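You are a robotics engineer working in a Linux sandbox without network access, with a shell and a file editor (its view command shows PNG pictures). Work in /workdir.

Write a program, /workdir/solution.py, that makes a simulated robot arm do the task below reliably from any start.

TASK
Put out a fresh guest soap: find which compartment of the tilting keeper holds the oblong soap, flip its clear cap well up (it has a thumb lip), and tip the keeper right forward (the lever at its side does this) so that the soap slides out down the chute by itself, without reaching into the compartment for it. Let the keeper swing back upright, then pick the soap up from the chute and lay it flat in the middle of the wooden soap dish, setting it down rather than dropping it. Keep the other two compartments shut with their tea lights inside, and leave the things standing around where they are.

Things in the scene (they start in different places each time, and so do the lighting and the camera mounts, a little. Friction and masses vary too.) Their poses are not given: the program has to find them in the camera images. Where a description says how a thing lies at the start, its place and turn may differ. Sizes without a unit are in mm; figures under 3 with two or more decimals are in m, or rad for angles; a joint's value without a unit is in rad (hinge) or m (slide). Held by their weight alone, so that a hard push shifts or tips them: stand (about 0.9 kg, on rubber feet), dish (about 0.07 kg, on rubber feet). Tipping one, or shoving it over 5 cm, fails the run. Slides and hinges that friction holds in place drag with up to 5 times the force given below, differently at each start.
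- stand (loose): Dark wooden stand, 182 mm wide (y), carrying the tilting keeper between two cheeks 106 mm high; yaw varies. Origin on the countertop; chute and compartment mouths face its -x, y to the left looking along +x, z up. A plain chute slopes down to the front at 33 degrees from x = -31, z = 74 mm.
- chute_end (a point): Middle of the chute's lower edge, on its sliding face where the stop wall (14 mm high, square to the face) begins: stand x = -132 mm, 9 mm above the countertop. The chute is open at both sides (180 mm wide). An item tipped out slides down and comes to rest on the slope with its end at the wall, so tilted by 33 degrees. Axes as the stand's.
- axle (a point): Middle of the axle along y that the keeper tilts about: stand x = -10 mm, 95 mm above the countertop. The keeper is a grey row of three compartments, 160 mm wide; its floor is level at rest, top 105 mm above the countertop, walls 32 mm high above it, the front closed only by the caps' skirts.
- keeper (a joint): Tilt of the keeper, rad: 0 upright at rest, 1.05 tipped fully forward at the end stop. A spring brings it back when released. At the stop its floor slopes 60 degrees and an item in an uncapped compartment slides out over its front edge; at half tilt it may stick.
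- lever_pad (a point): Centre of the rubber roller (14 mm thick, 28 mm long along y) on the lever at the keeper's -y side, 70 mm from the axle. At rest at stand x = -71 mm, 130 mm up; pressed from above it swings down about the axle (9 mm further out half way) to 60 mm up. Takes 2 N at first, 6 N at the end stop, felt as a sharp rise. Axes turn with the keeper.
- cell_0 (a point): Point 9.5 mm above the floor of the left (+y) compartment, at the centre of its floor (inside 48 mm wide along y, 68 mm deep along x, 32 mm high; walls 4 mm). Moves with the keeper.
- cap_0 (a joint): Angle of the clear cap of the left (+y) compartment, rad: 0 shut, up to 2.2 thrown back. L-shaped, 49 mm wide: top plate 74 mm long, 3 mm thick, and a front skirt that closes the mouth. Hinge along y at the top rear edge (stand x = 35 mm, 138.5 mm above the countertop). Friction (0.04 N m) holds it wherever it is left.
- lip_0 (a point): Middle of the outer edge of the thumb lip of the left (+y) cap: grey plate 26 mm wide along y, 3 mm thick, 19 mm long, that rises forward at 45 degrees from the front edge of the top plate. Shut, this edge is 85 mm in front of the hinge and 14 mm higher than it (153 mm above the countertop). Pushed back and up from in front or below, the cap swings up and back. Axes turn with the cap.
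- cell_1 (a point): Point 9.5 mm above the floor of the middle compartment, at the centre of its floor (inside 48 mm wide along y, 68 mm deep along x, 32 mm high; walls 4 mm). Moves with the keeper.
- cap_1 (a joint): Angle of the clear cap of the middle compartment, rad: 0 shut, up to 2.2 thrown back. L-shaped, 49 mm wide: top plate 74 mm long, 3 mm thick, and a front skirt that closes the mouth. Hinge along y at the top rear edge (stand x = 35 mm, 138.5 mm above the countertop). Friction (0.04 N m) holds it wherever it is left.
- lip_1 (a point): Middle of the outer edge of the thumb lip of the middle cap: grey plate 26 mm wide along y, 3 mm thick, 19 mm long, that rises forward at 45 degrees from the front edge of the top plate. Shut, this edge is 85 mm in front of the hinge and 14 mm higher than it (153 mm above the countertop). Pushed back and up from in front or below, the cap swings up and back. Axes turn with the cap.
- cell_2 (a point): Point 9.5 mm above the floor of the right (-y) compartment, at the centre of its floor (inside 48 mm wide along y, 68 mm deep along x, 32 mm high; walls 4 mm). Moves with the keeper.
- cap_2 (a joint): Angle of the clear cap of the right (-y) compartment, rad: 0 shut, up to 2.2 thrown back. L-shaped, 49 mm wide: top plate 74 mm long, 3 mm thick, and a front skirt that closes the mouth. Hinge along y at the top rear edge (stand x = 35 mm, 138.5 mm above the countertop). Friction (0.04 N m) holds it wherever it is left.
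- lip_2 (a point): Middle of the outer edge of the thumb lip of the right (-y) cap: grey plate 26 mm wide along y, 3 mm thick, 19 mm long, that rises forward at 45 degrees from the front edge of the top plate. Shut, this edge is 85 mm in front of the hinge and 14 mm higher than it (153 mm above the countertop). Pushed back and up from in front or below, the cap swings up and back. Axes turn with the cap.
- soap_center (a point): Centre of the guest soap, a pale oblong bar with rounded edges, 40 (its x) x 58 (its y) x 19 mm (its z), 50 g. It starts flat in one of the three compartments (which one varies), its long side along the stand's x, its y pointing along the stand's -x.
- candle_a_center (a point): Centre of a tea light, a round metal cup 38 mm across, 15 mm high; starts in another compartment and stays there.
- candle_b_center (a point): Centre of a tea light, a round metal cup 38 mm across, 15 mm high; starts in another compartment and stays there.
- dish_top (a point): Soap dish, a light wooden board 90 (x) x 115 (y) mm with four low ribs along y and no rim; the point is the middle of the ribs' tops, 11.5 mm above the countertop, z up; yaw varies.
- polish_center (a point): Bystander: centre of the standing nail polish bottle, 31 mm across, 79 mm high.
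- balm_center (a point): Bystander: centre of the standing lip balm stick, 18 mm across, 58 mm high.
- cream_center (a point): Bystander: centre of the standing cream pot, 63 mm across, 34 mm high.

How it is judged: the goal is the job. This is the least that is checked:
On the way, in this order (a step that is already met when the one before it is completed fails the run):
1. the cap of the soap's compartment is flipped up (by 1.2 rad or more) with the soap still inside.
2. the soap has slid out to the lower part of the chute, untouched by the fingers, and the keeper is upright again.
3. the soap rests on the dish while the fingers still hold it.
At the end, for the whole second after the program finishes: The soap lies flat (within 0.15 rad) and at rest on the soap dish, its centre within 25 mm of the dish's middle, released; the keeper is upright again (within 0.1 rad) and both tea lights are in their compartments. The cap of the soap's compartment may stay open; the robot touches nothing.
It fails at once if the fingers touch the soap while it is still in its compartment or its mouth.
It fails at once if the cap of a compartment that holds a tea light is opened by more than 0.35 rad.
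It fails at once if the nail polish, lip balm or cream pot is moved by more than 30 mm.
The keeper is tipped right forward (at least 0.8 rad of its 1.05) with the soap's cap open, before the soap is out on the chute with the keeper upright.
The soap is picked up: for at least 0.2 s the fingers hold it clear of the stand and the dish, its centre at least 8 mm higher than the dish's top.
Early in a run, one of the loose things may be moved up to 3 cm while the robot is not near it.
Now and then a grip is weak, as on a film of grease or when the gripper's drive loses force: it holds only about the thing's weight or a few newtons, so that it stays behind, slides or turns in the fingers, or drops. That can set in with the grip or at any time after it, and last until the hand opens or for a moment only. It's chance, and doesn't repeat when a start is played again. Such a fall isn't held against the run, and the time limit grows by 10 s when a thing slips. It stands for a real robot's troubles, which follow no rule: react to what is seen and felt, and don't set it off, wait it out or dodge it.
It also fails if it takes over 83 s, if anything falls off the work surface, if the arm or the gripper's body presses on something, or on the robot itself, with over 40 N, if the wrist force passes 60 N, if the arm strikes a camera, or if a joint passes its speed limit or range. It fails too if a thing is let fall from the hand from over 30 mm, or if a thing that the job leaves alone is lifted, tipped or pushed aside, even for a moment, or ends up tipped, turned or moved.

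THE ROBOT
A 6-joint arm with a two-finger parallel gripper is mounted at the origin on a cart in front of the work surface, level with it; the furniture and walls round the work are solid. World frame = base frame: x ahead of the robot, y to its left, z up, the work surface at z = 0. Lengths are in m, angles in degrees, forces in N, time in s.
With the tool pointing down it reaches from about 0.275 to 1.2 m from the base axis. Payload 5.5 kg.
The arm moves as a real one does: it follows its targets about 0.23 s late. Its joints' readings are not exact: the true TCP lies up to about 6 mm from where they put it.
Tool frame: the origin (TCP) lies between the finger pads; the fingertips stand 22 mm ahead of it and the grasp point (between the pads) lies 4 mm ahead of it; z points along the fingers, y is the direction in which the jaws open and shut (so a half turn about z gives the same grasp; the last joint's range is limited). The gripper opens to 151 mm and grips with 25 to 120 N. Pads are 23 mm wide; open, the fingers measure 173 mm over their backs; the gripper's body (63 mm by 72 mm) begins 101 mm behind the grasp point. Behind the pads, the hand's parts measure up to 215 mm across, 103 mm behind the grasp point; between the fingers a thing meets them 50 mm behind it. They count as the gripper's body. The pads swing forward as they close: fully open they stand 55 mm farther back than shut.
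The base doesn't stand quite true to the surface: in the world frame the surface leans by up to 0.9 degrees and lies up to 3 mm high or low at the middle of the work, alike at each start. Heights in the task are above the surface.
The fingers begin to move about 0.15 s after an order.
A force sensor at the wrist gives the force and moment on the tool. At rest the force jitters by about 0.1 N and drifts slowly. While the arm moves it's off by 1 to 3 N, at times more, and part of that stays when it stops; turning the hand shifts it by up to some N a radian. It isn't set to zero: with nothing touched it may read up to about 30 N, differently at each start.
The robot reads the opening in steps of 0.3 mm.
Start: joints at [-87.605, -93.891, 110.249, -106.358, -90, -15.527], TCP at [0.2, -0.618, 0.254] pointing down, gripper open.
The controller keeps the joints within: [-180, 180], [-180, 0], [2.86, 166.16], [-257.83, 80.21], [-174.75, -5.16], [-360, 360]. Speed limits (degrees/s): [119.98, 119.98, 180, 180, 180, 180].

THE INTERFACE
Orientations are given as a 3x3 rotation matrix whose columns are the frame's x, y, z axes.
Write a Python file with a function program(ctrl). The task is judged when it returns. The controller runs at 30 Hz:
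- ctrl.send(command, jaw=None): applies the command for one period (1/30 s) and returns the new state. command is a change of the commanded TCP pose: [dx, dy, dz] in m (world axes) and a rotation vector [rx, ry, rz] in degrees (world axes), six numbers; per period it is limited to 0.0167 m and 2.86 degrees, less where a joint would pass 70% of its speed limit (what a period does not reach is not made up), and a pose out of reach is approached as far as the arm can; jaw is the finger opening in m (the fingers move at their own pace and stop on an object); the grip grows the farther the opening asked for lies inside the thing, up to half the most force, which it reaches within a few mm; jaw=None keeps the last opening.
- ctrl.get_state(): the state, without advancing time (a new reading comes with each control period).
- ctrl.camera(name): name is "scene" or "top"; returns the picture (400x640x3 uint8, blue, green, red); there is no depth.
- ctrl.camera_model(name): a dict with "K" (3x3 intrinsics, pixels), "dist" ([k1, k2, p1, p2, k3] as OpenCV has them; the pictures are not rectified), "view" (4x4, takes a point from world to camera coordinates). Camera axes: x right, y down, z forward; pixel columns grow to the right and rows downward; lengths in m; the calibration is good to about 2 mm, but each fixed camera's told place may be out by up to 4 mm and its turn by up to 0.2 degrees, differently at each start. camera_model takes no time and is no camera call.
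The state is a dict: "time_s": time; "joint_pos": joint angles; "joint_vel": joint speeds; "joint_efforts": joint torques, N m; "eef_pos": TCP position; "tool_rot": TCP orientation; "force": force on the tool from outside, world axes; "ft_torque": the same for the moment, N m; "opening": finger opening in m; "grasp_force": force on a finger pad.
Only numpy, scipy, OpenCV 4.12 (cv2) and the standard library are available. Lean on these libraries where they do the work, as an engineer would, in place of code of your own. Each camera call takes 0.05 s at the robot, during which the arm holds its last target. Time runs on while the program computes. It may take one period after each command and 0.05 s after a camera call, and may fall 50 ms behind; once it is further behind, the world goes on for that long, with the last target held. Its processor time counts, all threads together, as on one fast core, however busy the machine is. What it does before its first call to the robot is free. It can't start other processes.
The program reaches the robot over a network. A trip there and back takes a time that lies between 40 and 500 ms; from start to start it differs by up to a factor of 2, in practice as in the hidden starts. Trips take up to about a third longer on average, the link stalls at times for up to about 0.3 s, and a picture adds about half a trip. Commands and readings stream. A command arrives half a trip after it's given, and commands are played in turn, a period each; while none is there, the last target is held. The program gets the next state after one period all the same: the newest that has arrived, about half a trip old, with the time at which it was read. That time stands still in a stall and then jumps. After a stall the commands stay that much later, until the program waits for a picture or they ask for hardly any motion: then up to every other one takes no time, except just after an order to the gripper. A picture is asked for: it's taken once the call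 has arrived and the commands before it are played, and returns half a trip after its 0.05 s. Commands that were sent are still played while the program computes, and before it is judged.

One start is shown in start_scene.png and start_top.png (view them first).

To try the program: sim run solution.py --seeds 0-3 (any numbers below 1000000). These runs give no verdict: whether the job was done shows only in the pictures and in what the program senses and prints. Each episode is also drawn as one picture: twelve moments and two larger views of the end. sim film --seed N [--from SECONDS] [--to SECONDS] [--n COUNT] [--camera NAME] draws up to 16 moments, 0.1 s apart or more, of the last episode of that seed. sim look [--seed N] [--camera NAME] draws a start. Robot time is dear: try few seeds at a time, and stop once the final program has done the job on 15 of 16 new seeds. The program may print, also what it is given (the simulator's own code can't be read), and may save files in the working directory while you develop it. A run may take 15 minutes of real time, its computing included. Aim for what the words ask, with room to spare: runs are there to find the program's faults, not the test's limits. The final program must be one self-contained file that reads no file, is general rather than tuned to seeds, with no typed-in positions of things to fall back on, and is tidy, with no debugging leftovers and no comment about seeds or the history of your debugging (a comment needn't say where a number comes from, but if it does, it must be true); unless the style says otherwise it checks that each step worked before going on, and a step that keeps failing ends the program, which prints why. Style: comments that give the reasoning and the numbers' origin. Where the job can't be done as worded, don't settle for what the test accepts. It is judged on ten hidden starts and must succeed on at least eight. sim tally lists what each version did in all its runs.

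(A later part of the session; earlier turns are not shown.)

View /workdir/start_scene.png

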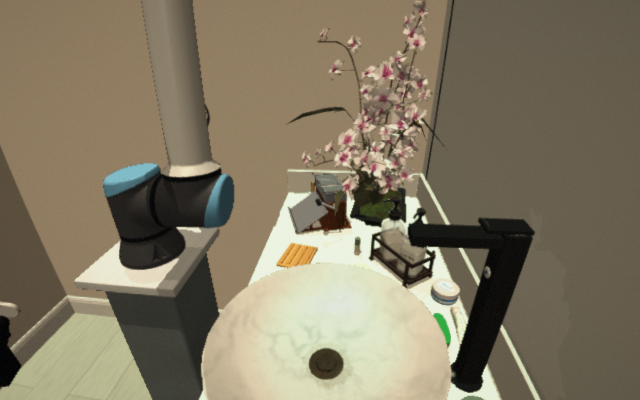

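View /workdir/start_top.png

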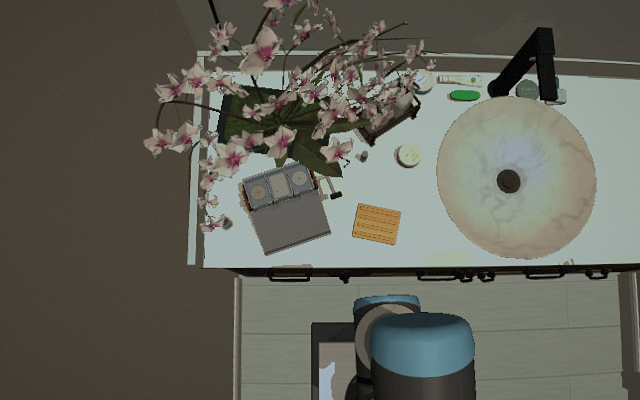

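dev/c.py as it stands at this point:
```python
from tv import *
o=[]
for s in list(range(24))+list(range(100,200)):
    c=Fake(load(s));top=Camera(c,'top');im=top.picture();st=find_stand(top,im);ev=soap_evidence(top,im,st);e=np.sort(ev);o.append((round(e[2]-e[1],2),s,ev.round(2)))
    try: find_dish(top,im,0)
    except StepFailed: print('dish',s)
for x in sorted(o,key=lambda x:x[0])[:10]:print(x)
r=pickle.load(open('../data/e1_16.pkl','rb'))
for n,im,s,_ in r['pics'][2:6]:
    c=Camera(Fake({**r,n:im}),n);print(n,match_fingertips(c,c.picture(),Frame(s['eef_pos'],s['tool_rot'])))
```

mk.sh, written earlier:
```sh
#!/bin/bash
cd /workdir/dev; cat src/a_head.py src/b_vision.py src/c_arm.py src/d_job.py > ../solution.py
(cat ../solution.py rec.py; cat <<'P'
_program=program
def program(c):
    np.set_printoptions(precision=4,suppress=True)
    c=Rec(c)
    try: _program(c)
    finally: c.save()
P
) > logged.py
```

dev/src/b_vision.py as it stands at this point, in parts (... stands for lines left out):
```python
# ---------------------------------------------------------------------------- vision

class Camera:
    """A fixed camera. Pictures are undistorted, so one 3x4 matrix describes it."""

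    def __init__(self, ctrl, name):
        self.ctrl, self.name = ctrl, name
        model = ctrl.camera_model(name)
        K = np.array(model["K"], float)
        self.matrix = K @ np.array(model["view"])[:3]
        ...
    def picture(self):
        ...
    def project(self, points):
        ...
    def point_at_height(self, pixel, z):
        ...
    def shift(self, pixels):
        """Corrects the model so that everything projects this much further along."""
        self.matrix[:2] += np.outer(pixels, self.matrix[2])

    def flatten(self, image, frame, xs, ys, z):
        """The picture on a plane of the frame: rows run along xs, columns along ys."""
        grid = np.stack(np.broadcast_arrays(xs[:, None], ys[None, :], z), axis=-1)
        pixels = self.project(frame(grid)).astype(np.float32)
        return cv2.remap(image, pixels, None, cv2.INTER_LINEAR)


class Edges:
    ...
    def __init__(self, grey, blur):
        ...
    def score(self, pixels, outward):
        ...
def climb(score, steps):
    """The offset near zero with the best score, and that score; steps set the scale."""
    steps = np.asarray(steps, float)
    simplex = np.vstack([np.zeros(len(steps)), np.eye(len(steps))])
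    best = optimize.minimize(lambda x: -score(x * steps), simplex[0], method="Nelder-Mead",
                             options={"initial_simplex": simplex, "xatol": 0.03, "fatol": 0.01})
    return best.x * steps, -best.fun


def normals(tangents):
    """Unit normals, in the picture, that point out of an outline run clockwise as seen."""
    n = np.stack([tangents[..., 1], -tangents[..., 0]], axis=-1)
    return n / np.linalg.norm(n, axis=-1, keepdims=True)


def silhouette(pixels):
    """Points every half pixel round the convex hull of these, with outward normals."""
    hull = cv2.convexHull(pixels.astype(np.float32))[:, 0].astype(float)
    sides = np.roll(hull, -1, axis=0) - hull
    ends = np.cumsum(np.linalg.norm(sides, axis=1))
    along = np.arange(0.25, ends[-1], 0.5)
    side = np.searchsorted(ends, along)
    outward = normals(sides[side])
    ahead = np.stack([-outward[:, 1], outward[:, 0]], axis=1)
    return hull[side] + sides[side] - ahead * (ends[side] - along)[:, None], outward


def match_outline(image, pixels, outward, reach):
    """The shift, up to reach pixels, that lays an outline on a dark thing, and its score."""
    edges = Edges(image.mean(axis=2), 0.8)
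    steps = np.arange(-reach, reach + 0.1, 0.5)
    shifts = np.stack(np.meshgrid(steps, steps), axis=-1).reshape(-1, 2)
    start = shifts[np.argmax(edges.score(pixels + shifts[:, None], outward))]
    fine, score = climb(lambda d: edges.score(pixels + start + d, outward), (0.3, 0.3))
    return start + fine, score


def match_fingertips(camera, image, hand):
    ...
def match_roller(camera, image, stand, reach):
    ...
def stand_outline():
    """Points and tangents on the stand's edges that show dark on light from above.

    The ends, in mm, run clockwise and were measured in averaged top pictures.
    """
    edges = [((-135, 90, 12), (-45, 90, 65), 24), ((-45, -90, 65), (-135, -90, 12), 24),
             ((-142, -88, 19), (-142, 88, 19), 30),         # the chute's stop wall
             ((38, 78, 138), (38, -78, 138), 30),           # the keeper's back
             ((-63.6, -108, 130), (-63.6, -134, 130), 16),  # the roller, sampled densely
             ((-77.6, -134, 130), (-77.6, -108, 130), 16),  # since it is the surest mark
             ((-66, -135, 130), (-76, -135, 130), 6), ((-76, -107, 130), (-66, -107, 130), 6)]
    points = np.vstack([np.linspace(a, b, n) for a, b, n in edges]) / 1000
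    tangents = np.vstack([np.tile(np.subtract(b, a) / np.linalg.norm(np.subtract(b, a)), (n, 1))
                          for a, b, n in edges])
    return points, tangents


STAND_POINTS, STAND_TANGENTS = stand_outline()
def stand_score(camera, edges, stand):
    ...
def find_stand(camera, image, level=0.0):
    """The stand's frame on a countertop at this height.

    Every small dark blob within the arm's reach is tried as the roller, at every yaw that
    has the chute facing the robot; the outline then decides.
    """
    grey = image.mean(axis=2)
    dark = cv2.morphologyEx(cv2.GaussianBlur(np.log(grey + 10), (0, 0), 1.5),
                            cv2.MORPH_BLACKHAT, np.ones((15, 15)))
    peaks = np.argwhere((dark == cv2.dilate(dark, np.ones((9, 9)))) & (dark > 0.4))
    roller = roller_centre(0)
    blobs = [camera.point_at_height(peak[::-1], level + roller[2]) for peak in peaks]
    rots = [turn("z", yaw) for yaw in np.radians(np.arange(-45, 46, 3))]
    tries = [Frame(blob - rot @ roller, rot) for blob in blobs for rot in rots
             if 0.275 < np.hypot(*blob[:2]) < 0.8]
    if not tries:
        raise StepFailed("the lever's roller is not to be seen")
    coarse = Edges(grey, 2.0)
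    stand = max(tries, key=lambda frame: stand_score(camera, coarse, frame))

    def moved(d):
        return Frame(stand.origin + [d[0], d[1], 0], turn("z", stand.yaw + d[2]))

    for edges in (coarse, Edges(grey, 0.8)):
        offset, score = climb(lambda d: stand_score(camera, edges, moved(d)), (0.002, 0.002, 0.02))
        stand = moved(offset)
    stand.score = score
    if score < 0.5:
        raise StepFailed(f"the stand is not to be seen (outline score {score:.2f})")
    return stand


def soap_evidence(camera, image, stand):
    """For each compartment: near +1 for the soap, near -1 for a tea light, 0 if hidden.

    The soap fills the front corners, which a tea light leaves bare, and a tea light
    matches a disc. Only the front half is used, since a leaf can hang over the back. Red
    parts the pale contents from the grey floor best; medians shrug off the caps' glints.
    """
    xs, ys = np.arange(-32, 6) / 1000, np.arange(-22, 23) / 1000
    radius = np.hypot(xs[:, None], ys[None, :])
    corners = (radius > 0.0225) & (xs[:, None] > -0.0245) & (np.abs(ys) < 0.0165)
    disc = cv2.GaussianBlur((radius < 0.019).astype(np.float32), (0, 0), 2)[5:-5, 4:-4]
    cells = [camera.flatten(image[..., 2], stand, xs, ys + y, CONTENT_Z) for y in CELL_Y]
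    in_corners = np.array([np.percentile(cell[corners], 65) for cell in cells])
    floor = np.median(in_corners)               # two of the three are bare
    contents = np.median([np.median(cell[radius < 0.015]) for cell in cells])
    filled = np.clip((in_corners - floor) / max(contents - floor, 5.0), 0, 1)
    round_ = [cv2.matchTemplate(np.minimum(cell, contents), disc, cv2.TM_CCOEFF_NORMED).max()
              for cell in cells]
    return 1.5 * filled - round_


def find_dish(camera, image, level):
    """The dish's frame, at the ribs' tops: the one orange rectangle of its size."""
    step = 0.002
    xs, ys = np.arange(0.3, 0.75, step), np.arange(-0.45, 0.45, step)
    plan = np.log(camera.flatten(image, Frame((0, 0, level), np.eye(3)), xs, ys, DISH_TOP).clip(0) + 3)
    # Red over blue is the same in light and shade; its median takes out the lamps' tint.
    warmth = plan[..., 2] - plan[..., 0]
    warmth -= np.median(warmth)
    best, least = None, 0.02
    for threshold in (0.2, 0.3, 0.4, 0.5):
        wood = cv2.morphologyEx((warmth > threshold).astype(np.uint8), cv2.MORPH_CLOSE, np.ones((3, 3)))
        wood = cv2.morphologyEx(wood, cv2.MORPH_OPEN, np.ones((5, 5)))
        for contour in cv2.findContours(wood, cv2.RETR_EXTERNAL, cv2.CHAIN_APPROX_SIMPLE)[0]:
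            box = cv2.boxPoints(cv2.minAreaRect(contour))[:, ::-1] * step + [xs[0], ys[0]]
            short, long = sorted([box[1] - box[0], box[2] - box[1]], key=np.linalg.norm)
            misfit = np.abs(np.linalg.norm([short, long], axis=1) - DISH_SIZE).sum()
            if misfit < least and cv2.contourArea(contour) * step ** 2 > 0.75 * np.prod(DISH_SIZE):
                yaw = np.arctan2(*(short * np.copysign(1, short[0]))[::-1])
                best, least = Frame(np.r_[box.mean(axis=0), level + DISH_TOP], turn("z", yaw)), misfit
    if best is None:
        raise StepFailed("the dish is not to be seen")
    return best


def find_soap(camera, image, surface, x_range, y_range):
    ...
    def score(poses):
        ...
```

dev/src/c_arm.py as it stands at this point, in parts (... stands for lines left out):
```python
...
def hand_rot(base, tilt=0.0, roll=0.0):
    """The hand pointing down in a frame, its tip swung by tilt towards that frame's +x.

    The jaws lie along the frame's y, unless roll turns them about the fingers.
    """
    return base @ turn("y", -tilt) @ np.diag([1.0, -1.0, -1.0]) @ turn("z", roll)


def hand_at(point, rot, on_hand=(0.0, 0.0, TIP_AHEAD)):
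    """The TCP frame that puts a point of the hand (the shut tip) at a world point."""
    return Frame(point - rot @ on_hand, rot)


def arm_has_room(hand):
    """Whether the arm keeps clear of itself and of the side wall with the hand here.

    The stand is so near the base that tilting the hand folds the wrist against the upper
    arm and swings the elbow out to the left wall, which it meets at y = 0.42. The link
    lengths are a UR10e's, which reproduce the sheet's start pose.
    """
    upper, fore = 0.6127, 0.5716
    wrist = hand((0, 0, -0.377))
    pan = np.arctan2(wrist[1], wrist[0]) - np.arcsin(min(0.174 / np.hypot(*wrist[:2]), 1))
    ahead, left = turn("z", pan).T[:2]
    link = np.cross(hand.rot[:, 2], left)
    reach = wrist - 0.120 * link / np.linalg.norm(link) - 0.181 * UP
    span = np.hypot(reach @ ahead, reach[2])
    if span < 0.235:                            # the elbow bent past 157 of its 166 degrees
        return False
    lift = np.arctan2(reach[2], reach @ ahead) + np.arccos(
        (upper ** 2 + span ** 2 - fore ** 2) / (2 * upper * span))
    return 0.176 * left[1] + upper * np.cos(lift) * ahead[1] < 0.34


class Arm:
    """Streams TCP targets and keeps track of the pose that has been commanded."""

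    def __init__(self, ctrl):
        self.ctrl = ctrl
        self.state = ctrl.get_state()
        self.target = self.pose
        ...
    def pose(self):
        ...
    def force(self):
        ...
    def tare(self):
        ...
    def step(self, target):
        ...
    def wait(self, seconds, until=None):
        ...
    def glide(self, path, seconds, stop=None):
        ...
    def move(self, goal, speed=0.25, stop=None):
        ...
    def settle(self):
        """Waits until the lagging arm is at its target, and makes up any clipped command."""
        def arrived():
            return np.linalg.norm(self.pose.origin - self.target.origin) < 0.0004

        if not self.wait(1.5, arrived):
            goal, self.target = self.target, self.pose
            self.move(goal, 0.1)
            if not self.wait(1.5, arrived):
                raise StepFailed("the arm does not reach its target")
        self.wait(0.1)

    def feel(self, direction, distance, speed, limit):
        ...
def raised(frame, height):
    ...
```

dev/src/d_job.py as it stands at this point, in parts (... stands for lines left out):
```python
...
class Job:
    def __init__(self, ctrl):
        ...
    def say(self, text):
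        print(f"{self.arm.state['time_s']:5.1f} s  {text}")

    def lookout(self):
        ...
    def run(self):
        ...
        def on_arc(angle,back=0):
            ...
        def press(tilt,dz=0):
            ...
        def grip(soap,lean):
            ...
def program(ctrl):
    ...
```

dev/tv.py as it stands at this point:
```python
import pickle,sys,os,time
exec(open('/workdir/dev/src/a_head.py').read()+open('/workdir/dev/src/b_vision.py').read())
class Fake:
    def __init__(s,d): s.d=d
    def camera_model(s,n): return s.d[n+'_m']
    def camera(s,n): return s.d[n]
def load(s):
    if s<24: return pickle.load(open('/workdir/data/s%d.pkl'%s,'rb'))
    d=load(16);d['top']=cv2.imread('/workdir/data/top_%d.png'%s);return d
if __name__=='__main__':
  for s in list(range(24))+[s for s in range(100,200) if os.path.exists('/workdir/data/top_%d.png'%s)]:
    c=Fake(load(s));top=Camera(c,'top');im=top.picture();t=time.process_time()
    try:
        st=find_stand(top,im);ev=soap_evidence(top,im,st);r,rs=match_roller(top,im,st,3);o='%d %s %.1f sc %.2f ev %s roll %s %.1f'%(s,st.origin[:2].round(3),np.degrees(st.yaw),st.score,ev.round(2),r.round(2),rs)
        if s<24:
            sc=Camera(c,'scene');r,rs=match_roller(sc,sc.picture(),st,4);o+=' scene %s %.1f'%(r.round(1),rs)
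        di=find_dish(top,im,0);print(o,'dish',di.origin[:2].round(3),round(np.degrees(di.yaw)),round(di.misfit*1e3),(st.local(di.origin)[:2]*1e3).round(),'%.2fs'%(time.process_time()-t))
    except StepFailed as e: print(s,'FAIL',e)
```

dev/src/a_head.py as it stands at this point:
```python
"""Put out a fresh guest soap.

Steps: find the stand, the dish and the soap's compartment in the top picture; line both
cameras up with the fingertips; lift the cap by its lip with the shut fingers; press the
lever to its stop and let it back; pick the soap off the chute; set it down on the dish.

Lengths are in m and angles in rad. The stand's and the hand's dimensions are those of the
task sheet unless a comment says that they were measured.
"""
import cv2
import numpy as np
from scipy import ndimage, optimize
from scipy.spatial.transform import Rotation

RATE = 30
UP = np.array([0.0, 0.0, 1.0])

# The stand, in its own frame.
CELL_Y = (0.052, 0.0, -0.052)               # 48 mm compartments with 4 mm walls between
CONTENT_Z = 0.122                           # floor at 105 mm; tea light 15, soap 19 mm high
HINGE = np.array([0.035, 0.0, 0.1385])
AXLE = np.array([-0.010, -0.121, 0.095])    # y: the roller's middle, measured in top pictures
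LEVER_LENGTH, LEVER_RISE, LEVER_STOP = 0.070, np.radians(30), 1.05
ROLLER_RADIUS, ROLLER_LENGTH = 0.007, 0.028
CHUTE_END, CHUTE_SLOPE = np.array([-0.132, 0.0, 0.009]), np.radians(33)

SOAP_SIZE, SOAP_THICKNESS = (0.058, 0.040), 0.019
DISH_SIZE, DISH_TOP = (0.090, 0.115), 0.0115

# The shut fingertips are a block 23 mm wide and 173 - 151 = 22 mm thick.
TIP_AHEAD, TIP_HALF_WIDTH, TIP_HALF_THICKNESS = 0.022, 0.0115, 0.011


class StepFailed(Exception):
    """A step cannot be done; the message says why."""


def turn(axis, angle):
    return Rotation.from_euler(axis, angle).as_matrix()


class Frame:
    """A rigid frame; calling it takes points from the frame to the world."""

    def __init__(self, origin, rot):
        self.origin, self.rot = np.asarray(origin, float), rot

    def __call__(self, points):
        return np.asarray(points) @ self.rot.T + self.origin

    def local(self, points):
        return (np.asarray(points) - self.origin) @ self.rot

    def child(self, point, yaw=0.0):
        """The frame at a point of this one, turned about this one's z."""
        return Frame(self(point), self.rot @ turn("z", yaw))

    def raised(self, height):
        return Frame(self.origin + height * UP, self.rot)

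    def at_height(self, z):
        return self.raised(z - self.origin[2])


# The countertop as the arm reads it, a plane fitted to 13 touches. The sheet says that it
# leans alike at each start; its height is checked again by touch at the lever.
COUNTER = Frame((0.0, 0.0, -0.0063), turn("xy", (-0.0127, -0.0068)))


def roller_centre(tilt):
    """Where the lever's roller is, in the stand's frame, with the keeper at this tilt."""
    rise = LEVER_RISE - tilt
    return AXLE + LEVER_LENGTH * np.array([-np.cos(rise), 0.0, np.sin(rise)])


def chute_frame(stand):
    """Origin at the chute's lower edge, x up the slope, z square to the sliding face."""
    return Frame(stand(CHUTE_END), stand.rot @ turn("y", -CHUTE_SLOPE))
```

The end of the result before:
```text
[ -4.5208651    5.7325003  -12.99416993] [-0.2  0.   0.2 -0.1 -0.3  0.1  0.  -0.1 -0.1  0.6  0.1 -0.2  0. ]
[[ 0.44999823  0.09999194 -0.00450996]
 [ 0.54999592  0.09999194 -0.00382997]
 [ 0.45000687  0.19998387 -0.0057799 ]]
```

```bash
cd /workdir/dev; sed -i 's/COUNTER = Frame((0.0, 0.0, -0.0063), turn("xy", (-0.0127, -0.0068)))/COUNTER = Frame((0.0, 0.0, -0.0058), turn("xy", (-0.0130, -0.0057)))/' src/a_head.py
cat > src/b_vision.py <<'E'
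# ---------------------------------------------------------------------------- vision

class Camera:
    """A fixed camera. Pictures are undistorted, so one 3x4 matrix describes it."""

    def __init__(self, ctrl, name):
        self.ctrl, self.name = ctrl, name
        model = ctrl.camera_model(name)
        K = np.array(model["K"], float)
        self.matrix = K @ np.array(model["view"])[:3]
        self.maps = cv2.initUndistortRectifyMap(
            K, np.array(model["dist"], float), None, K, (640, 400), cv2.CV_32FC1)

    def picture(self):
        raw = self.ctrl.camera(self.name)
        return cv2.remap(raw, *self.maps, cv2.INTER_CUBIC).astype(np.float32)

    def project(self, points):
        h = np.asarray(points) @ self.matrix[:, :3].T + self.matrix[:, 3]
        return h[..., :2] / h[..., 2:]

    def locate(self, pixel, frame, z):
        """The x and y, in a frame, of the point at height z that is seen at this pixel."""
        axes = self.matrix[:, :3] @ frame.rot[:, :2]
        origin = self.matrix @ np.r_[frame((0, 0, z)), 1.0]
        x, y, w = np.linalg.solve(np.c_[axes, origin], np.r_[pixel, 1.0])
        return np.array([x / w, y / w])

    def shift(self, pixels):
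        """Corrects the model so that everything projects this much further along."""
        self.matrix[:2] += np.outer(pixels, self.matrix[2])

    def flatten(self, image, frame, xs, ys, z):
        """The picture on a plane of the frame: rows run along xs, columns along ys."""
        grid = np.stack(np.broadcast_arrays(xs[:, None], ys[None, :], z), axis=-1)
        pixels = self.project(frame(grid)).astype(np.float32)
        return cv2.remap(image, pixels, None, cv2.INTER_LINEAR)


def sample(image, pixels):
    return ndimage.map_coordinates(image, [pixels[..., 1], pixels[..., 0]], order=1)


class Edges:
    """Scores how well an outline fits a dark thing on a lighter ground, or any contrast."""

    def __init__(self, grey, blur, any_contrast=False):
        smooth = cv2.GaussianBlur(grey, (0, 0), blur)
        self.slopes = [cv2.Sobel(smooth, -1, *d) * blur / 8 for d in ((1, 0), (0, 1))]
        self.any_contrast = any_contrast

    def score(self, pixels, outward):
        gx, gy = (sample(slope, pixels) for slope in self.slopes)
        across = gx * outward[..., 0] + gy * outward[..., 1]
        along = gy * outward[..., 0] - gx * outward[..., 1]
        if self.any_contrast:
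            across = np.abs(across)
        # The logarithm keeps a few hard edges from outvoting many soft ones; 5 grey levels
        # a pixel is a faint edge. Edges that cross the outline do not count.
        return np.log1p(np.maximum(across - np.abs(along), 0) / 5).mean(axis=-1)


def climb(score, steps):
    """The offset near zero with the best score, and that score; steps set the scale."""
    steps = np.asarray(steps, float)
    simplex = np.vstack([np.zeros(len(steps)), np.eye(len(steps))])
    best = optimize.minimize(lambda x: -score(x * steps), simplex[0], method="Nelder-Mead",
                             options={"initial_simplex": simplex, "xatol": 0.03, "fatol": 0.01})
    return best.x * steps, -best.fun


def normals(tangents):
    """Unit normals, in the picture, that point out of an outline run clockwise as seen."""
    n = np.stack([tangents[..., 1], -tangents[..., 0]], axis=-1)
    return n / np.linalg.norm(n, axis=-1, keepdims=True)


def silhouette(pixels):
    """Points every half pixel round the convex hull of these, with outward normals."""
    hull = cv2.convexHull(pixels.astype(np.float32))[:, 0].astype(float)
    ring = np.vstack([hull, hull[:1]])
    sides = np.diff(ring, axis=0)
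    lengths = np.r_[0, np.cumsum(np.linalg.norm(sides, axis=1))]
    along = np.arange(0.25, lengths[-1], 0.5)
    points = np.stack([np.interp(along, lengths, axis) for axis in ring.T], axis=1)
    return points, normals(sides[np.searchsorted(lengths, along) - 1])


def match_outline(image, pixels, outward, reach):
    """The shift, up to reach pixels, that lays an outline on a dark thing, and its score."""
    edges = Edges(image.mean(axis=2), 0.8)
    steps = np.arange(-reach, reach + 0.1, 0.5)
    shifts = np.stack(np.meshgrid(steps, steps), axis=-1).reshape(-1, 2)
    start = shifts[np.argmax(edges.score(pixels + shifts[:, None], outward))]
    fine, score = climb(lambda d: edges.score(pixels + start + d, outward), (0.3, 0.3))
    return start + fine, score


def match_fingertips(camera, image, hand):
    """How many pixels from their reported place the shut, black fingertips are seen."""
    # The fingers are straight for their last 30 mm (measured); the block's rear is no edge.
    block = np.array([[x, y, z] for x in (-TIP_HALF_WIDTH, TIP_HALF_WIDTH)
                      for y in (-TIP_HALF_THICKNESS, TIP_HALF_THICKNESS)
                      for z in (TIP_AHEAD - 0.030, TIP_AHEAD)])
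    pixels, outward = silhouette(camera.project(hand(block)))
    ahead = np.diff(camera.project(hand([[0, 0, 0], [0, 0, TIP_AHEAD]])), axis=0)[0]
    real = outward @ ahead > -0.5 * np.linalg.norm(ahead)
    # Arm and camera errors add up to at most about 13 mm, 6 pixels in the top picture.
    return match_outline(image, pixels[real], outward[real], 6)


def roller_offset(camera, image, stand):
    """How far along the stand's x from its place at rest the black roller is seen."""
    around = np.linspace(0, 2 * np.pi, 16, endpoint=False)
    rim = ROLLER_RADIUS * np.stack([np.cos(around), 0 * around, np.sin(around)], axis=1)
    half, rest = np.array([0, ROLLER_LENGTH / 2, 0]), roller_centre(0)
    outline = silhouette(camera.project(stand(rest + np.vstack([rim - half, rim + half]))))
    shift, _ = match_outline(image, *outline, 7)
    return camera.locate(camera.project(stand(rest)) + shift, stand, rest[2])[0] - rest[0]


def stand_outline():
    """Points and tangents on the stand's edges that show dark on light from above.

    The ends, in mm, run clockwise; they were checked against averaged top pictures.
    """
    edges = [((-135, 90, 12), (-45, 90, 65), 24),           # the chute's sides
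             ((-45, -90, 65), (-135, -90, 12), 24),
             ((-142, -88, 19), (-142, 88, 19), 30),         # its stop wall
             ((38, 78, 138), (38, -78, 138), 30),           # the keeper's back
             ((-63.6, -108, 130), (-63.6, -134, 130), 16),  # the roller, sampled densely
             ((-77.6, -134, 130), (-77.6, -108, 130), 16),  # since it is the surest mark
             ((-66, -135, 130), (-76, -135, 130), 6),
             ((-76, -107, 130), (-66, -107, 130), 6)]
    points = np.vstack([np.linspace(a, b, n) for a, b, n in edges]) / 1000
    tangents = np.vstack([np.tile(np.subtract(b, a), (n, 1)) for a, b, n in edges])
    return points, tangents / np.linalg.norm(tangents, axis=1, keepdims=True)


def find_stand(camera, image, counter):
    """The stand's frame.

    Every small dark blob within the arm's reach is tried as the roller, at every yaw that
    has the chute facing the robot; the outline then decides.
    """
    points, tangents = stand_outline()

    def score(edges, stand):
        pixels = camera.project(stand(points))
        ahead = camera.project(stand(points + 0.001 * tangents))
        return edges.score(pixels, normals(ahead - pixels))

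    grey = image.mean(axis=2)
    dark = cv2.morphologyEx(cv2.GaussianBlur(np.log(grey + 10), (0, 0), 1.5),
                            cv2.MORPH_BLACKHAT, np.ones((15, 15)))
    peaks = np.argwhere((dark == cv2.dilate(dark, np.ones((9, 9)))) & (dark > 0.25))
    roller = roller_centre(0)
    blobs = [camera.locate(peak[::-1], counter, roller[2]) for peak in peaks]
    rots = counter.rot @ turn("z", np.radians(np.arange(-45, 46, 3)))
    tries = [Frame(counter((x, y, roller[2])) - rot @ roller, rot)
             for x, y in blobs if x > 0.275 and np.hypot(x, y) < 0.7 for rot in rots]
    if not tries:
        raise StepFailed("the lever's roller is not to be seen")
    coarse = Edges(grey, 2.0)
    stand = max(tries, key=lambda frame: score(coarse, frame))
    for edges in (coarse, Edges(grey, 0.8)):
        (x, y, yaw), fit = climb(lambda d: score(edges, stand.child((d[0], d[1], 0), d[2])),
                                 (0.002, 0.002, 0.02))
        stand = stand.child((x, y, 0), yaw)
    if fit < 0.6:                               # in clear view it scores 1 to 1.8
        raise StepFailed(f"the stand is not to be seen (outline score {fit:.2f})")
    return stand


def soap_evidence(camera, image, stand):
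    """For each compartment: near +1 for the soap, near -1 for a tea light, 0 if hidden.

    The soap fills the front corners, which a tea light leaves bare, and a tea light
    matches a disc. Only the front half is used, since a leaf can hang over the back. Red
    parts the pale contents from the grey floor best; percentiles shrug off the caps' glints.
    """
    xs, ys = np.arange(-32, 6) / 1000, np.arange(-22, 23) / 1000
    radius = np.hypot(xs[:, None], ys[None, :])
    corners = (radius > 0.0225) & (xs[:, None] > -0.0245) & (np.abs(ys) < 0.0165)
    disc = cv2.GaussianBlur((radius < 0.019).astype(np.float32), (0, 0), 2)[5:-5, 4:-4]
    cells = [camera.flatten(image[..., 2], stand, xs, ys + y, CONTENT_Z) for y in CELL_Y]
    in_corners = np.array([np.percentile(cell[corners], 65) for cell in cells])
    floor = np.median(in_corners)               # two of the three are bare
    contents = np.median([np.median(cell[radius < 0.015]) for cell in cells])
    filled = np.clip((in_corners - floor) / max(contents - floor, 5.0), 0, 1)
    roundness = [cv2.matchTemplate(np.minimum(cell, contents), disc, cv2.TM_CCOEFF_NORMED).max()
                 for cell in cells]
    return 1.5 * filled - roundness


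def cap_angle(camera, shut, now, stand, y):
    """A cap's angle, from where the side picture has changed since it was shut.

    The clear cap is faint, but its skirt darkens whatever is behind it. Below 0.6 rad the
    skirt is lost against the keeper; that, or no change at all, reads as 0.
    """
    change = np.minimum(np.abs(now - shut).max(axis=2), 30)
    skirt = np.array([[-0.074, y + across, -down] for across in np.linspace(-0.022, 0.022, 9)
                      for down in np.linspace(0.002, 0.030, 9)])
    angles = np.arange(0.6, 2.2, 0.03)
    scores = np.array([sample(change, camera.project(stand(HINGE + skirt @ turn("y", a).T))).mean()
                       for a in angles])
    if scores.max() < 12:
        return 0.0
    return angles[scores > 0.9 * scores.max()].mean()


def find_dish(camera, image, counter):
    """The dish's frame, at the ribs' tops: the one orange rectangle of its size."""
    step = 0.002
    xs, ys = np.arange(0.3, 0.75, step), np.arange(-0.45, 0.45, step)
    plan = np.log(camera.flatten(image, counter, xs, ys, DISH_TOP) + 3)
    # Red over blue is much the same in light and shade; its median is the lamps' tint.
    warmth = plan[..., 2] - plan[..., 0]
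    warmth -= np.median(warmth)
    best, least = None, 0.02
    for threshold in (0.2, 0.3, 0.4, 0.5):
        wood = (warmth > threshold).astype(np.uint8)
        wood = cv2.morphologyEx(wood, cv2.MORPH_CLOSE, np.ones((3, 3)))
        for contour in cv2.findContours(cv2.morphologyEx(wood, cv2.MORPH_OPEN, np.ones((5, 5))),
                                        cv2.RETR_EXTERNAL, cv2.CHAIN_APPROX_SIMPLE)[0]:
            box = cv2.boxPoints(cv2.minAreaRect(contour))[:, ::-1] * step + [xs[0], ys[0]]
            short, long = sorted([box[1] - box[0], box[2] - box[1]], key=np.linalg.norm)
            misfit = np.abs(np.linalg.norm([short, long], axis=1) - DISH_SIZE).sum()
            area = cv2.contourArea(cv2.convexHull(contour)) * step ** 2
            if misfit < least and area > 0.75 * np.prod(DISH_SIZE):
                x, y = short if short[0] > 0 else -short
                best = counter.child((*box.mean(axis=0), DISH_TOP), np.arctan2(y, x))
                least = misfit
    if best is None:
        raise StepFailed("the dish is not to be seen")
    return best


def find_soap(camera, image, surface, x_range, y_range, any_contrast=False):
    """The best soap-sized rectangle lying on a surface: its frame (x lengthwise), its score.

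    The ranges bound its centre in the surface's frame. In blue the soap is lighter than the
    grey chute and the orange dish; on the white countertop the contrast can go either way.
    """
    edges = Edges(-image[..., 0], 1.0, any_contrast)
    a, b = SOAP_SIZE[0] / 2, SOAP_SIZE[1] / 2
    run = np.linspace(-0.7, 0.7, 7)[:, None]        # the corners are rounded, so left out
    sides = [((0, b), (a, 0)), ((a, 0), (0, -b)), ((0, -b), (-a, 0)), ((-a, 0), (0, b))]
    outline = np.array([np.add(middle, run * half) for middle, half in sides])

    def score(x, y, angle):
        """The weakest side counts for half, since ribs and shadows rarely have four."""
        points = np.dstack([outline, np.full(outline.shape[:2], SOAP_THICKNESS / 2)])
        centres = np.stack([x, y, 0 * x], axis=-1)[..., None, None, :]
        pixels = camera.project(surface(points @ turn("z", angle).T + centres))
        by_side = edges.score(pixels, normals(pixels[..., -1:, :] - pixels[..., :1, :]))
        return (by_side.mean(axis=-1) + by_side.min(axis=-1)) / 2

    xs, ys = (v.ravel() for v in np.meshgrid(np.arange(*x_range, 0.003),
                                             np.arange(*y_range, 0.003)))
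    angles = np.radians(np.arange(-90, 90, 10))
    scores = np.array([score(xs, ys, angle) for angle in angles])
    i, j = np.unravel_index(np.argmax(scores), scores.shape)
    start = np.array([xs[j], ys[j], angles[i]])
    fine, fit = climb(lambda d: score(*(start + d)), (0.002, 0.002, 0.08))
    x, y, angle = start + fine
    return surface.child((x, y, SOAP_THICKNESS / 2), angle), fit


E
cat > src/c_arm.py <<'E'
# ---------------------------------------------------------------------------- arm

def hand_rot(base, tilt=0.0, roll=0.0):
    """The hand pointing down in a frame, its tip swung by tilt towards that frame's +x.

    The jaws lie along the frame's y, unless roll turns them about the fingers.
    """
    return base @ turn("y", -tilt) @ np.diag([1.0, -1.0, -1.0]) @ turn("z", roll)


def hand_at(point, rot, on_hand=(0.0, 0.0, TIP_AHEAD)):
    """The TCP frame that puts a point of the hand (the shut tip) at a world point."""
    return Frame(point - rot @ on_hand, rot)


def arm_has_room(hand):
    """Whether the arm keeps clear of itself and of the side wall with the hand here.

    The stand is so near the base that tilting the hand folds the wrist against the upper
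    arm and swings the elbow out to the left wall, which it meets at about y = 0.42. The
    link lengths are a UR10e's, which reproduce the sheet's start pose.
    """
    upper, fore = 0.6127, 0.5716
    wrist = hand((0, 0, -0.377))
    pan = np.arctan2(wrist[1], wrist[0]) - np.arcsin(min(0.174 / np.hypot(*wrist[:2]), 1))
    ahead, left = turn("z", pan).T[:2]
    link = np.cross(hand.rot[:, 2], left)
    reach = wrist - 0.120 * link / np.linalg.norm(link) - 0.181 * UP
    span = np.hypot(reach @ ahead, reach[2])
    if span < 0.235:                            # the elbow bent past 157 of its 166 degrees
        return False
    lift = np.arctan2(reach[2], reach @ ahead) + np.arccos(
        (upper ** 2 + span ** 2 - fore ** 2) / (2 * upper * span))
    return 0.176 * left[1] + upper * np.cos(lift) * ahead[1] < 0.34


def first_with_room(choices, poses_for):
    """The first choice for which the arm has room at all of poses_for(choice)."""
    for choice in choices:
        if all(arm_has_room(pose) for pose in poses_for(choice)):
            return choice
    raise StepFailed("the arm has no room to work so near its base")


class Arm:
    """Streams TCP targets and keeps track of the pose that has been commanded."""

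    def __init__(self, ctrl):
        self.ctrl = ctrl
        self.state = ctrl.get_state()
        self.target = self.pose
        self.jaw = self.state["opening"]
        self.forces = [self.state["force"]]
        self.zero = self.state["force"]

    @property
    def pose(self):
        return Frame(self.state["eef_pos"], np.array(self.state["tool_rot"]))

    @property
    def force(self):
        """The force on the hand since the last tare, as the median of three readings."""
        return np.median(self.forces[-3:], axis=0) - self.zero

    def pushed(self, limit):
        """A stop condition: the force in any direction is over the limit."""
        return lambda: np.linalg.norm(self.force) > limit

    def step(self, target):
        spin = Rotation.from_matrix(target.rot @ self.target.rot.T).as_rotvec(degrees=True)
        self.state = self.ctrl.send(np.r_[target.origin - self.target.origin, spin], jaw=self.jaw)
        self.target = target
        self.forces.append(self.state["force"])

    def wait(self, seconds, until=None):
        target = self.target
        return self.creep(lambda _: target, 0, 1, seconds, until) is not None

    def creep(self, path, start, end, seconds, stop=None, ease=lambda t: t):
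        """Runs along path(start..end); if stop() cuts it short, returns how far it got."""
        count = max(round(seconds * RATE), 1)
        for t in np.arange(1, count + 1) / count:
            place = start + ease(t) * (end - start)
            self.step(path(place))
            if stop and stop():
                return place
        return None

    def glide(self, path, start, end, seconds, stop=None):
        """As creep, but easing in and out."""
        return self.creep(path, start, end, seconds, stop, lambda t: t * t * (3 - 2 * t))

    def move(self, goal, speed=0.25, stop=None):
        """A straight move at this mean speed; returns whether it ran to its end.

        It turns by at most 0.9 rad/s on average: the peak, 1.5 times that, is within the
        controller's 2.86 degrees a period.
        """
        start = self.target
        shift = goal.origin - start.origin
        spin = Rotation.from_matrix(goal.rot @ start.rot.T).as_rotvec()

        def path(s):
            return Frame(start.origin + s * shift,
                         Rotation.from_rotvec(s * spin).as_matrix() @ start.rot)

        seconds = max(np.linalg.norm(shift) / speed, np.linalg.norm(spin) / 0.9, 0.4)
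        return self.glide(path, 0, 1, seconds, stop) is None

    def settle(self):
        """Waits until the lagging arm is at its target, and makes up any clipped command."""
        def arrived():
            return np.linalg.norm(self.pose.origin - self.target.origin) < 0.0004

        if not self.wait(1.8, arrived):
            goal, self.target = self.target, self.pose
            self.move(goal, 0.1)
            if not self.wait(1.8, arrived):
                raise StepFailed("the arm does not reach its target")

    def tare(self):
        """Comes to rest and takes the force there as zero; the sensor is off while moving."""
        self.settle()
        self.wait(0.2)
        self.zero = np.mean(self.forces[-4:], axis=0)

    def set_jaw(self, opening, speed):
        """Moves the jaws at a set speed, the arm holding still."""
        count = max(round(abs(opening - self.jaw) / speed * RATE), 1)
        for self.jaw in np.linspace(self.jaw, opening, count + 1)[1:]:
            self.step(self.target)


E
cat > src/d_job.py <<'E'
# ---------------------------------------------------------------------------- hand poses

def lip_pose(stand, y, angle, tilt, deeper=0.0):
    """The shut fingertips' leading edge under the lip of a cap at this angle.

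    The lip overhangs the skirt from 74 to 85 mm in front of the hinge, and the edge rides
    midway. The hand starts at tilt, to reach under the lip, and straightens as the cap
    rises, so that the fingertips' other edge stays off the skirt.
    """
    edge = HINGE + turn("y", angle) @ (-0.0795 + deeper, y, 0.005)
    rot = hand_rot(stand.rot, np.interp(angle, (0, CAP_OPEN), (tilt, np.radians(12))))
    return hand_at(stand(edge), rot, (TIP_HALF_WIDTH, 0, TIP_AHEAD))


def lever_pose(stand, tilt):
    """The shut fingertips' end face on the roller with the keeper at this tilt.

    The hand's thin side faces the keeper, so that the open cap swings past. The face rolls
    on the rubber without sliding, touching at its middle half way down, and leans by up to
    12 degrees so that its rear edge stays off the lever's rod.
    """
    lean = np.radians(12) * max(tilt, 0) / LEVER_STOP
    rolled = ROLLER_RADIUS * (LEVER_STOP / 2 - tilt + lean)
    face = roller_centre(tilt) + turn("y", -lean) @ (rolled - 0.001, 0, ROLLER_RADIUS)
    return hand_at(stand(face), hand_rot(stand.rot, lean, np.pi / 2))


class Grip:
    """How the hand holds the soap: jaws along its frame's y, leaning towards its +x."""

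    def __init__(self, width, lean, gap):
        self.width, self.lean = width, lean
        # The pads swing on 80 mm links (from 55 mm back at 151 mm open).
        self.tip = TIP_AHEAD - 0.080 + np.sqrt(0.080 ** 2 - (width / 2) ** 2)
        # The fingertips' lowest edge stays gap above the soap's underside.
        self.height = gap + TIP_HALF_WIDTH * np.sin(lean) - SOAP_THICKNESS / 2

    def pose(self, soap):
        return hand_at(soap((0, 0, self.height)), hand_rot(soap.rot, -self.lean), (0, 0, self.tip))


def lever_clearance(stand, hand, opening):
    """The least gap between the lever and the hand as it comes straight down to this pose.

    The hand is taken as a box: its links stand 36 mm outside each pad and are 44 mm thick
    (measured), and the body behind them is about 20 mm thicker.
    """
    half = np.array([0, ROLLER_LENGTH / 2, 0])
    lever = stand(np.vstack([np.linspace(AXLE, roller_centre(0), 8),
                             np.linspace(roller_centre(0) - half, roller_centre(0) + half, 5)]))
    points = np.vstack([hand.raised(z).local(lever) for z in np.arange(0, 0.13, 0.01)])
    thickness = np.where(points[:, 2] < -0.097, 0.032, 0.022)
    outside = np.c_[np.abs(points[:, 0]) - thickness, np.abs(points[:, 1]) - opening / 2 - 0.036,
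                    points[:, 2] - TIP_AHEAD]
    return np.linalg.norm(np.maximum(outside, 0), axis=1).min() - ROLLER_RADIUS


# ---------------------------------------------------------------------------- the job

class Job:
    def __init__(self, ctrl):
        self.top, self.side = Camera(ctrl, "top"), Camera(ctrl, "scene")
        self.arm = Arm(ctrl)
        self.counter = COUNTER
        self.stand = self.dish = None

    def say(self, text):
        print(f"{self.arm.state['time_s']:5.1f} s  {text}")

    def run(self):
        self.approach()
        self.open_cap(self.line_up())
        self.put_on_dish(self.tip_out())

    # ---- looking

    def approach(self):
        """Swings round to the stand, above the basin, with the fingers shut."""
        self.stand = find_stand(self.top, self.top.picture(), self.counter)
        self.arm.jaw = 0.0
        self.arm.move(Frame((0.43, -0.15, 0.28), hand_rot(np.eye(3))), 0.32)

    def go_to_lookout(self, y):
        """Holds the fingertips high over the chute, where both cameras see them and the keeper."""
        def pose(tilt):
            return self.stand.child((-0.10, y, 0.22)).origin, hand_rot(self.stand.rot, tilt)

        tilt = first_with_room(np.radians([26, 22, 18]), lambda t: [Frame(*pose(t))])
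        self.arm.move(Frame(*pose(tilt)), 0.25)
        self.arm.tare()

    def line_up(self):
        """Corrects the top camera by the fingertips, then finds the soap's compartment.

        Camera and arm disagree by several mm, and the lip leaves only 5 mm either way. The
        stand is found afresh, since it may have been moved. Returns the compartment's y.
        """
        for y in (0.01, 0.05, -0.02):           # other ground behind the fingers, other shadows
            self.go_to_lookout(y)
            image = self.top.picture()
            shift, fit = match_fingertips(self.top, image, self.arm.pose)
            if fit < 0.4:
                self.say(f"the fingertips are hard to see (score {fit:.2f})")
                continue
            self.top.shift(shift)
            self.stand = find_stand(self.top, image, self.counter)
            self.dish = find_dish(self.top, image, self.counter)
            evidence = soap_evidence(self.top, image, self.stand)
            second, best = np.argsort(evidence)[-2:]
            self.say(f"DBG {shift} {fit:.2f} stand {self.stand.origin} {np.degrees(np.arctan2(self.stand.rot[1,0],self.stand.rot[0,0])):.1f} dish {self.stand.local(self.dish.origin)}")
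            self.say(f"soap evidence, left to right: {np.round(evidence, 2)}")
            if evidence[best] - evidence[second] > 0.5:     # a wrong cap cannot be undone
                return CELL_Y[best]
        raise StepFailed("cannot make out the fingertips, or which compartment holds the soap")

    def look_from_aside(self):
        """Takes the hand out of the top camera's view of the stand and the dish; a picture."""
        x, y, _ = self.dish.origin
        self.arm.move(Frame((max(x, 0.43), y - 0.15, 0.25), hand_rot(np.eye(3))), 0.3)
        self.arm.settle()
        return self.top.picture()

    # ---- the cap

    def open_cap(self, y):
        arm = self.arm
        lookout = arm.target
        shut = self.side.picture()
        shift, fit = match_fingertips(self.side, shut, arm.pose)
        if fit > 0.8:
            self.side.shift(shift)
        for deeper in (0.0, 0.0025, 0.004):     # a miss means that the fingers fell short
            self.lift_lip(y, deeper)
            arm.move(lookout, 0.15)
            arm.tare()
            angle = cap_angle(self.side, shut, self.side.picture(), self.stand, y)
            self.say(f"the cap stands at {angle:.2f} rad")
            if angle > 1.28:                    # 1.2 asked for, and the reading is rough
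                return
            self.stand = find_stand(self.top, self.top.picture(), self.counter)
        raise StepFailed("the cap does not go up")

    def lift_lip(self, y, deeper):
        """Slides in under the lip, follows it round the hinge and draws the fingers away.

        Should the cap be part open already, the same arc picks it up where it is.
        """
        arm, stand = self.arm, self.stand
        below = np.radians(-9)                  # 9 mm under the first touch

        def front(tilt):
            pose = lip_pose(stand, y, below, tilt)
            return Frame(pose.origin - 0.018 * stand.rot[:, 0], pose.rot)

        tilt = first_with_room(np.radians([28, 25, 22, 19]), lambda t: [front(t)])

        def arc(angle):
            return lip_pose(stand, y, angle, tilt, deeper)

        arm.move(front(tilt), 0.12)
        arm.move(arc(below), 0.025)
        # The cap takes 2.5 N at most; much more is the stand being pushed.
        if arm.glide(arc, below, CAP_OPEN, 2.8, arm.pushed(8)) is None:
            arm.wait(0.3)
        else:
            self.say("the cap resists; backing off")
        # Back along the fingers and a little outwards, so as not to drag the lip.
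        arm.move(Frame(arm.target((-0.004, 0, -0.032)), arm.target.rot), 0.07)

    # ---- the lever

    def tip_out(self):
        """Tips the keeper until the soap is on the chute; returns the soap's frame."""
        for _ in range(3):
            self.press_lever()
            image = self.look_from_aside()
            # At 0.1 rad the roller shows 4 mm further out than at rest.
            upright = roller_offset(self.top, image, self.stand) > -0.004
            self.say(f"DBG roller {roller_offset(self.top, image, self.stand):.4f}")
            self.stand = find_stand(self.top, image, self.counter)
            self.dish = find_dish(self.top, image, self.counter)
            soap, fit = self.soap_on_chute(image)
            self.say(f"keeper upright: {upright}; soap on the chute: score {fit:.2f}")
            self.say(f"DBG stand {self.stand.origin} soap {chute_frame(self.stand).local(soap.origin)} {Rotation.from_matrix(chute_frame(self.stand).rot.T@soap.rot).as_rotvec(degrees=True)}")
            if upright and fit > SOAP_SEEN:
                return soap
        raise StepFailed("the soap does not come down the chute, or the keeper stays tipped")

    def soap_on_chute(self, image):
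        return find_soap(self.top, image, chute_frame(self.stand), (0.018, 0.060), (-0.085, 0.085))

    def press_lever(self):
        """Feels for the roller, takes it down to its stop, and lets it back up gently."""
        arm = self.arm

        def arc(tilt):
            return lever_pose(self.stand, tilt)

        arm.move(arc(0).raised(0.055), 0.25)
        arm.move(arc(-0.09), 0.1)               # 6 mm above the roller
        arm.tare()
        # The spring's 2 N is the one soft touch in the job, so it sets the height for the rest.
        tilt = arm.creep(arc, -0.09, 0.25, 2.2, lambda: arm.force[2] > 1.0)
        if tilt is None:
            self.say("the lever was not felt")
            tilt = 0.25
        else:
            error = arm.pose.origin[2] - arc(0).origin[2] + 0.0003      # the reading's delay
            self.say(f"DBG lever dz {error:.4f}")
            self.counter, self.stand = self.counter.raised(error), self.stand.raised(error)
            arm.glide(arc, tilt + error / 0.06, LEVER_STOP - 0.03, 1.7)
            arm.wait(0.6)
            # The stop stiffens by about 15 N a mm (measured) and the arm answers half a
            # second late, so the last 2 mm are crept.
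            spring = arm.force[2]
            tilt = arm.creep(arc, LEVER_STOP - 0.03, LEVER_STOP + 0.05, 3.2,
                             lambda: arm.force[2] > spring + 2.0)
            self.say(f"lever stop {'not felt' if tilt is None else 'felt'} at {arm.force[2]:.1f} N DBG {tilt}")
            tilt = (tilt or LEVER_STOP + 0.05) - 0.012      # what the lag has overshot
            arm.step(arc(tilt))
            arm.wait(0.5)                       # time for the soap to slide
        arm.glide(arc, tilt, -0.05, 1.5)
        arm.move(arc(0).raised(0.06), 0.15)

    # ---- the soap

    def put_on_dish(self, soap):
        """Moves the soap to the dish, picking it up again from wherever a slip leaves it."""
        for _ in range(4):
            grip = self.pick(soap)
            placed = grip is not None and self.carry(grip) and self.set_down(grip)
            lost_at = self.arm.pose.origin
            self.let_go()
            image = self.look_from_aside()
            self.dish = self.refind_dish(image)
            soap, on_dish = self.search(image, lost_at)
            off_centre = np.hypot(*self.dish.local(soap.origin)[:2])
            self.say(f"the soap lies {1000 * off_centre:.0f} mm from the dish's middle")
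            if placed and on_dish and off_centre < 0.012:       # half of the 25 mm allowed
                return
        raise StepFailed("the soap keeps slipping from the fingers")

    def refind_dish(self, image):
        """The dish's frame; the last one known if a fallen soap spoils its outline."""
        try:
            return find_dish(self.top, image, self.counter)
        except StepFailed:
            return self.dish

    def search(self, image, lost_at):
        """The soap's frame, on the dish, the chute or the countertop, and whether on the dish."""
        soap, fit = find_soap(self.top, image, self.dish, (-0.045, 0.046), (-0.057, 0.058))
        self.say(f"DBG dish {fit:.2f}")
        if fit > SOAP_SEEN:
            return soap, True
        self.stand = find_stand(self.top, image, self.counter)
        soap, fit = self.soap_on_chute(image)
        self.say(f"DBG chute {fit:.2f}")
        if fit > SOAP_SEEN:
            return soap, False
        x, y, _ = lost_at
        soap, fit = find_soap(self.top, image, self.counter, (x - 0.1, x + 0.1),
                              (y - 0.1, y + 0.1), any_contrast=True)
        self.say(f"DBG counter {fit:.2f} {soap.origin}")
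        if fit > 0.5:
            return soap, False
        raise StepFailed("the soap is not to be seen")

    def plan_grip(self, soap):
        """A grip, and the soap's frame turned to suit it."""
        slope = np.arccos(soap.rot[2, 2])
        turns = [soap.child((0, 0, 0), k * np.pi / 2) for k in range(4)]
        if slope > CHUTE_SLOPE / 2:
            # The jaws go across the chute, clear of its stop wall. Square to the slope the
            # arm would fold too far, so the hand leans uphill as little as it has room for.
            k = max(range(4), key=lambda k: turns[k].rot[2, 0])
            grips = [Grip(SOAP_SIZE[1 - k % 2], lean, FINGER_GAP)
                     for lean in np.radians(np.arange(11, 34, 2))]
            grip = first_with_room(grips, lambda g: [g.pose(turns[k]),
                                                     g.pose(turns[k].at_height(CARRY_Z))])
            return grip, turns[k]
        options = []
        for k, frame in enumerate(turns):
            width = SOAP_SIZE[1 - k % 2]
            # The open fingers' footprints, 3 mm larger all round.
            feet = frame([[x, side * (width / 2 + out), 0] for x in (-0.0145, 0, 0.0145)
                          for side in (-1, 1) for out in (0, 0.011, 0.022)])
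            over_dish = np.all(np.abs(self.dish.local(feet)[:, :2]) < np.divide(DISH_SIZE, 2), 1)
            x, y, _ = self.stand.local(feet).T
            underside = frame.origin[2] - SOAP_THICKNESS / 2
            rise = max(self.dish.origin[2] - underside, 0) if over_dish.any() else 0
            grip = Grip(width, 0.0, FINGER_GAP + rise)
            if (frame.rot[0, 0] > -0.1 and not np.any((x > -0.142) & (np.abs(y) < 0.091))
                    and lever_clearance(self.stand, grip.pose(frame), width + JAW_SPARE) > 0.004
                    and arm_has_room(grip.pose(frame))):
                options.append((round(rise, 3), width, -frame.rot[0, 0], grip, frame))
        if not options:
            raise StepFailed("the soap lies where the fingers cannot get at it")
        return min(options, key=lambda option: option[:3])[3:]

    def pick(self, soap):
        """Grips the soap and lifts it; returns the grip, or None if it is not in the hand."""
        arm = self.arm
        grip, soap = self.plan_grip(soap)
        pose = grip.pose(soap)
        self.say(f"DBG lean {np.degrees(grip.lean):.0f} width {grip.width}")
        arm.jaw = grip.width + JAW_SPARE
        arm.move(grip.pose(soap.at_height(CARRY_Z + 0.02)), 0.3)
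        arm.move(Frame(pose((0, 0, -0.022)), pose.rot), 0.15)
        arm.tare()
        if not arm.move(pose, 0.022, arm.pushed(4)) or arm.wait(0.4, arm.pushed(4)):
            self.say("the fingers met something on the way down")
            arm.step(Frame(arm.pose((0, 0, -0.003)), pose.rot))
            return None
        # Slowly, since the pads also swing forward and would drive the soap into the chute.
        arm.set_jaw(grip.width - SQUEEZE, 0.03)
        arm.wait(0.5)
        self.say(f"gripped at {1000 * arm.state['opening']:.1f} mm "
                 f"with {arm.state['grasp_force']:.0f} N")
        # Square to the slope first, which frees the soap from the stop wall.
        arm.move(Frame(pose.origin + 0.014 * soap.rot[:, 2], pose.rot), 0.035)
        lifted = arm.move(grip.pose(soap.at_height(CARRY_Z)), 0.15, lambda: self.dropped(grip))
        return grip if lifted else None

    def dropped(self, grip):
        """Whether the jaws have closed to their order, so with nothing between them."""
        empty = self.arm.state["opening"] < grip.width - SQUEEZE + 0.0006
        if empty:
            self.say("the soap has slipped out")
        return empty

    def plan_placing(self, grip):
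        """The hand's pose with the soap flat on the dish's middle.

        Lengthwise across the ribs is steadiest. Where the dish is close to the lever, the
        hand turns until its thin side faces the lever and it leans away.
        """
        poses = [grip.pose(self.dish.child((0, 0, SOAP_THICKNESS / 2), yaw))
                 for yaw in np.radians([0, -20, 20, -40, -60, -80, -100, -120])]
        poses = [pose for pose in poses if arm_has_room(pose) and arm_has_room(pose.raised(0.14))]
        if not poses:
            raise StepFailed("the arm has no room over the dish")
        gaps = [lever_clearance(self.stand, pose, grip.width + JAW_SPARE) for pose in poses]
        self.say(f"DBG gaps {np.round(gaps,3)}")
        return poses[np.argmax(np.minimum(gaps, 0.012))]

    def carry(self, grip):
        """Takes the soap to just above the dish; returns whether it is still held."""
        arm = self.arm
        final = self.plan_placing(grip)
        route = [(final.raised(CARRY_Z - self.dish.origin[2] - SOAP_THICKNESS / 2), 0.2),
                 (final.raised(0.025), 0.13)]
        x, y, _ = self.stand.local(arm.target.origin)
        if y > -0.1 and self.stand.local(final.origin)[0] > x:
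            # Round the front of the keeper, not through its lips and the open cap.
            route.insert(0, (grip.pose(self.stand.child((x, -0.11, 0)).at_height(CARRY_Z)), 0.2))
        return all(arm.move(pose, speed, lambda: self.dropped(grip)) for pose, speed in route)

    def set_down(self, grip):
        """Lowers the soap from 25 mm up until the dish bears it; returns whether it does."""
        arm = self.arm
        height = arm.target.raised(-0.025).raised

        def ended():
            return arm.force[2] > 1.5 or self.dropped(grip)

        arm.tare()
        # The soap may hang low after a slip; the light grip then lets it slide back up.
        early = arm.glide(height, 0.025, 0.0025, 1.4, ended) is not None or arm.wait(0.3, ended)
        # Dish and arm together stiffen by about 22 N a mm (measured), hence the slow finish.
        if not early and arm.creep(height, 0.0025, -0.006, 5.0, ended) is None:
            self.say("the dish was not felt")
            return False
        if self.dropped(grip):
            return False
        touch = arm.pose.origin[2] - height(0).origin[2]
        self.say(f"the soap touches the dish {1000 * touch:.1f} mm above the height expected")
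        arm.step(height(touch - 0.0002))        # takes back what the lag has overshot
        arm.wait(0.6)
        self.say(f"DBG resting {arm.force}")
        return True

    def let_go(self):
        """Opens the jaws where they are and draws the hand straight up."""
        arm = self.arm
        width = arm.state["opening"]
        if arm.jaw < width + 0.002:
            arm.set_jaw(arm.jaw + SQUEEZE + JAW_SPARE, 0.05)
            arm.wait(0.3)
        arm.move(arm.target.at_height(max(arm.target.origin[2], CARRY_Z + 0.02)), 0.18)


def program(ctrl):
    job = Job(ctrl)
    try:
        job.run()
    except StepFailed as reason:
        job.say(f"stopped: {reason}")
    else:
        job.say("done: the soap is on the dish")
E
python3 - <<'E'
t=open('/workdir/dev/src/a_head.py').read()
t=t.replace('''

class StepFailed''','''
CAP_OPEN = 1.5          # well past the 1.2 asked for; further back the hand nears the orchid
CARRY_Z = 0.16          # the soap's middle: it passes over the roller and the bystanders
FINGER_GAP = 0.003      # between the fingertips and what the soap lies on
JAW_SPARE = 0.016       # the open jaws' width beyond the soap's
SQUEEZE = 0.003         # the jaws' order inside the soap's width
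SOAP_SEEN = 0.8         # least outline score for the soap on the chute or the dish


class StepFailed''',1)
open('/workdir/dev/src/a_head.py','w').write(t)
E
./mk.sh; cat > c.py <<'E'
from tv import *
o=[];t=time.process_time()
for s in list(range(24))+list(range(100,200)):
    c=Fake(load(s));top=Camera(c,'top');im=top.picture();st=find_stand(top,im,COUNTER);ev=soap_evidence(top,im,st);e=np.sort(ev);d=find_dish(top,im,COUNTER)
    o.append((s,e[2]-e[1],find_soap(top,im,chute_frame(st),(.018,.06),(-.085,.085))[1],find_soap(top,im,d,(-.045,.046),(-.057,.058))[1],roller_offset(top,im,st)*1e3))
    pickle.dump((st.origin,st.rot,d.origin,d.rot),open('/tmp/p_%d.pkl'%s,'wb'))
o=np.array(o);print(o.min(0).round(2),o.max(0).round(2),(time.process_time()-t)/124)
E
OMP_NUM_THREADS=1 python3 c.py
```

```text
[ 0.    0.83  0.05  0.07 -0.92] [199.     2.15   0.41   0.57   1.79] 0.6295201113225807
```

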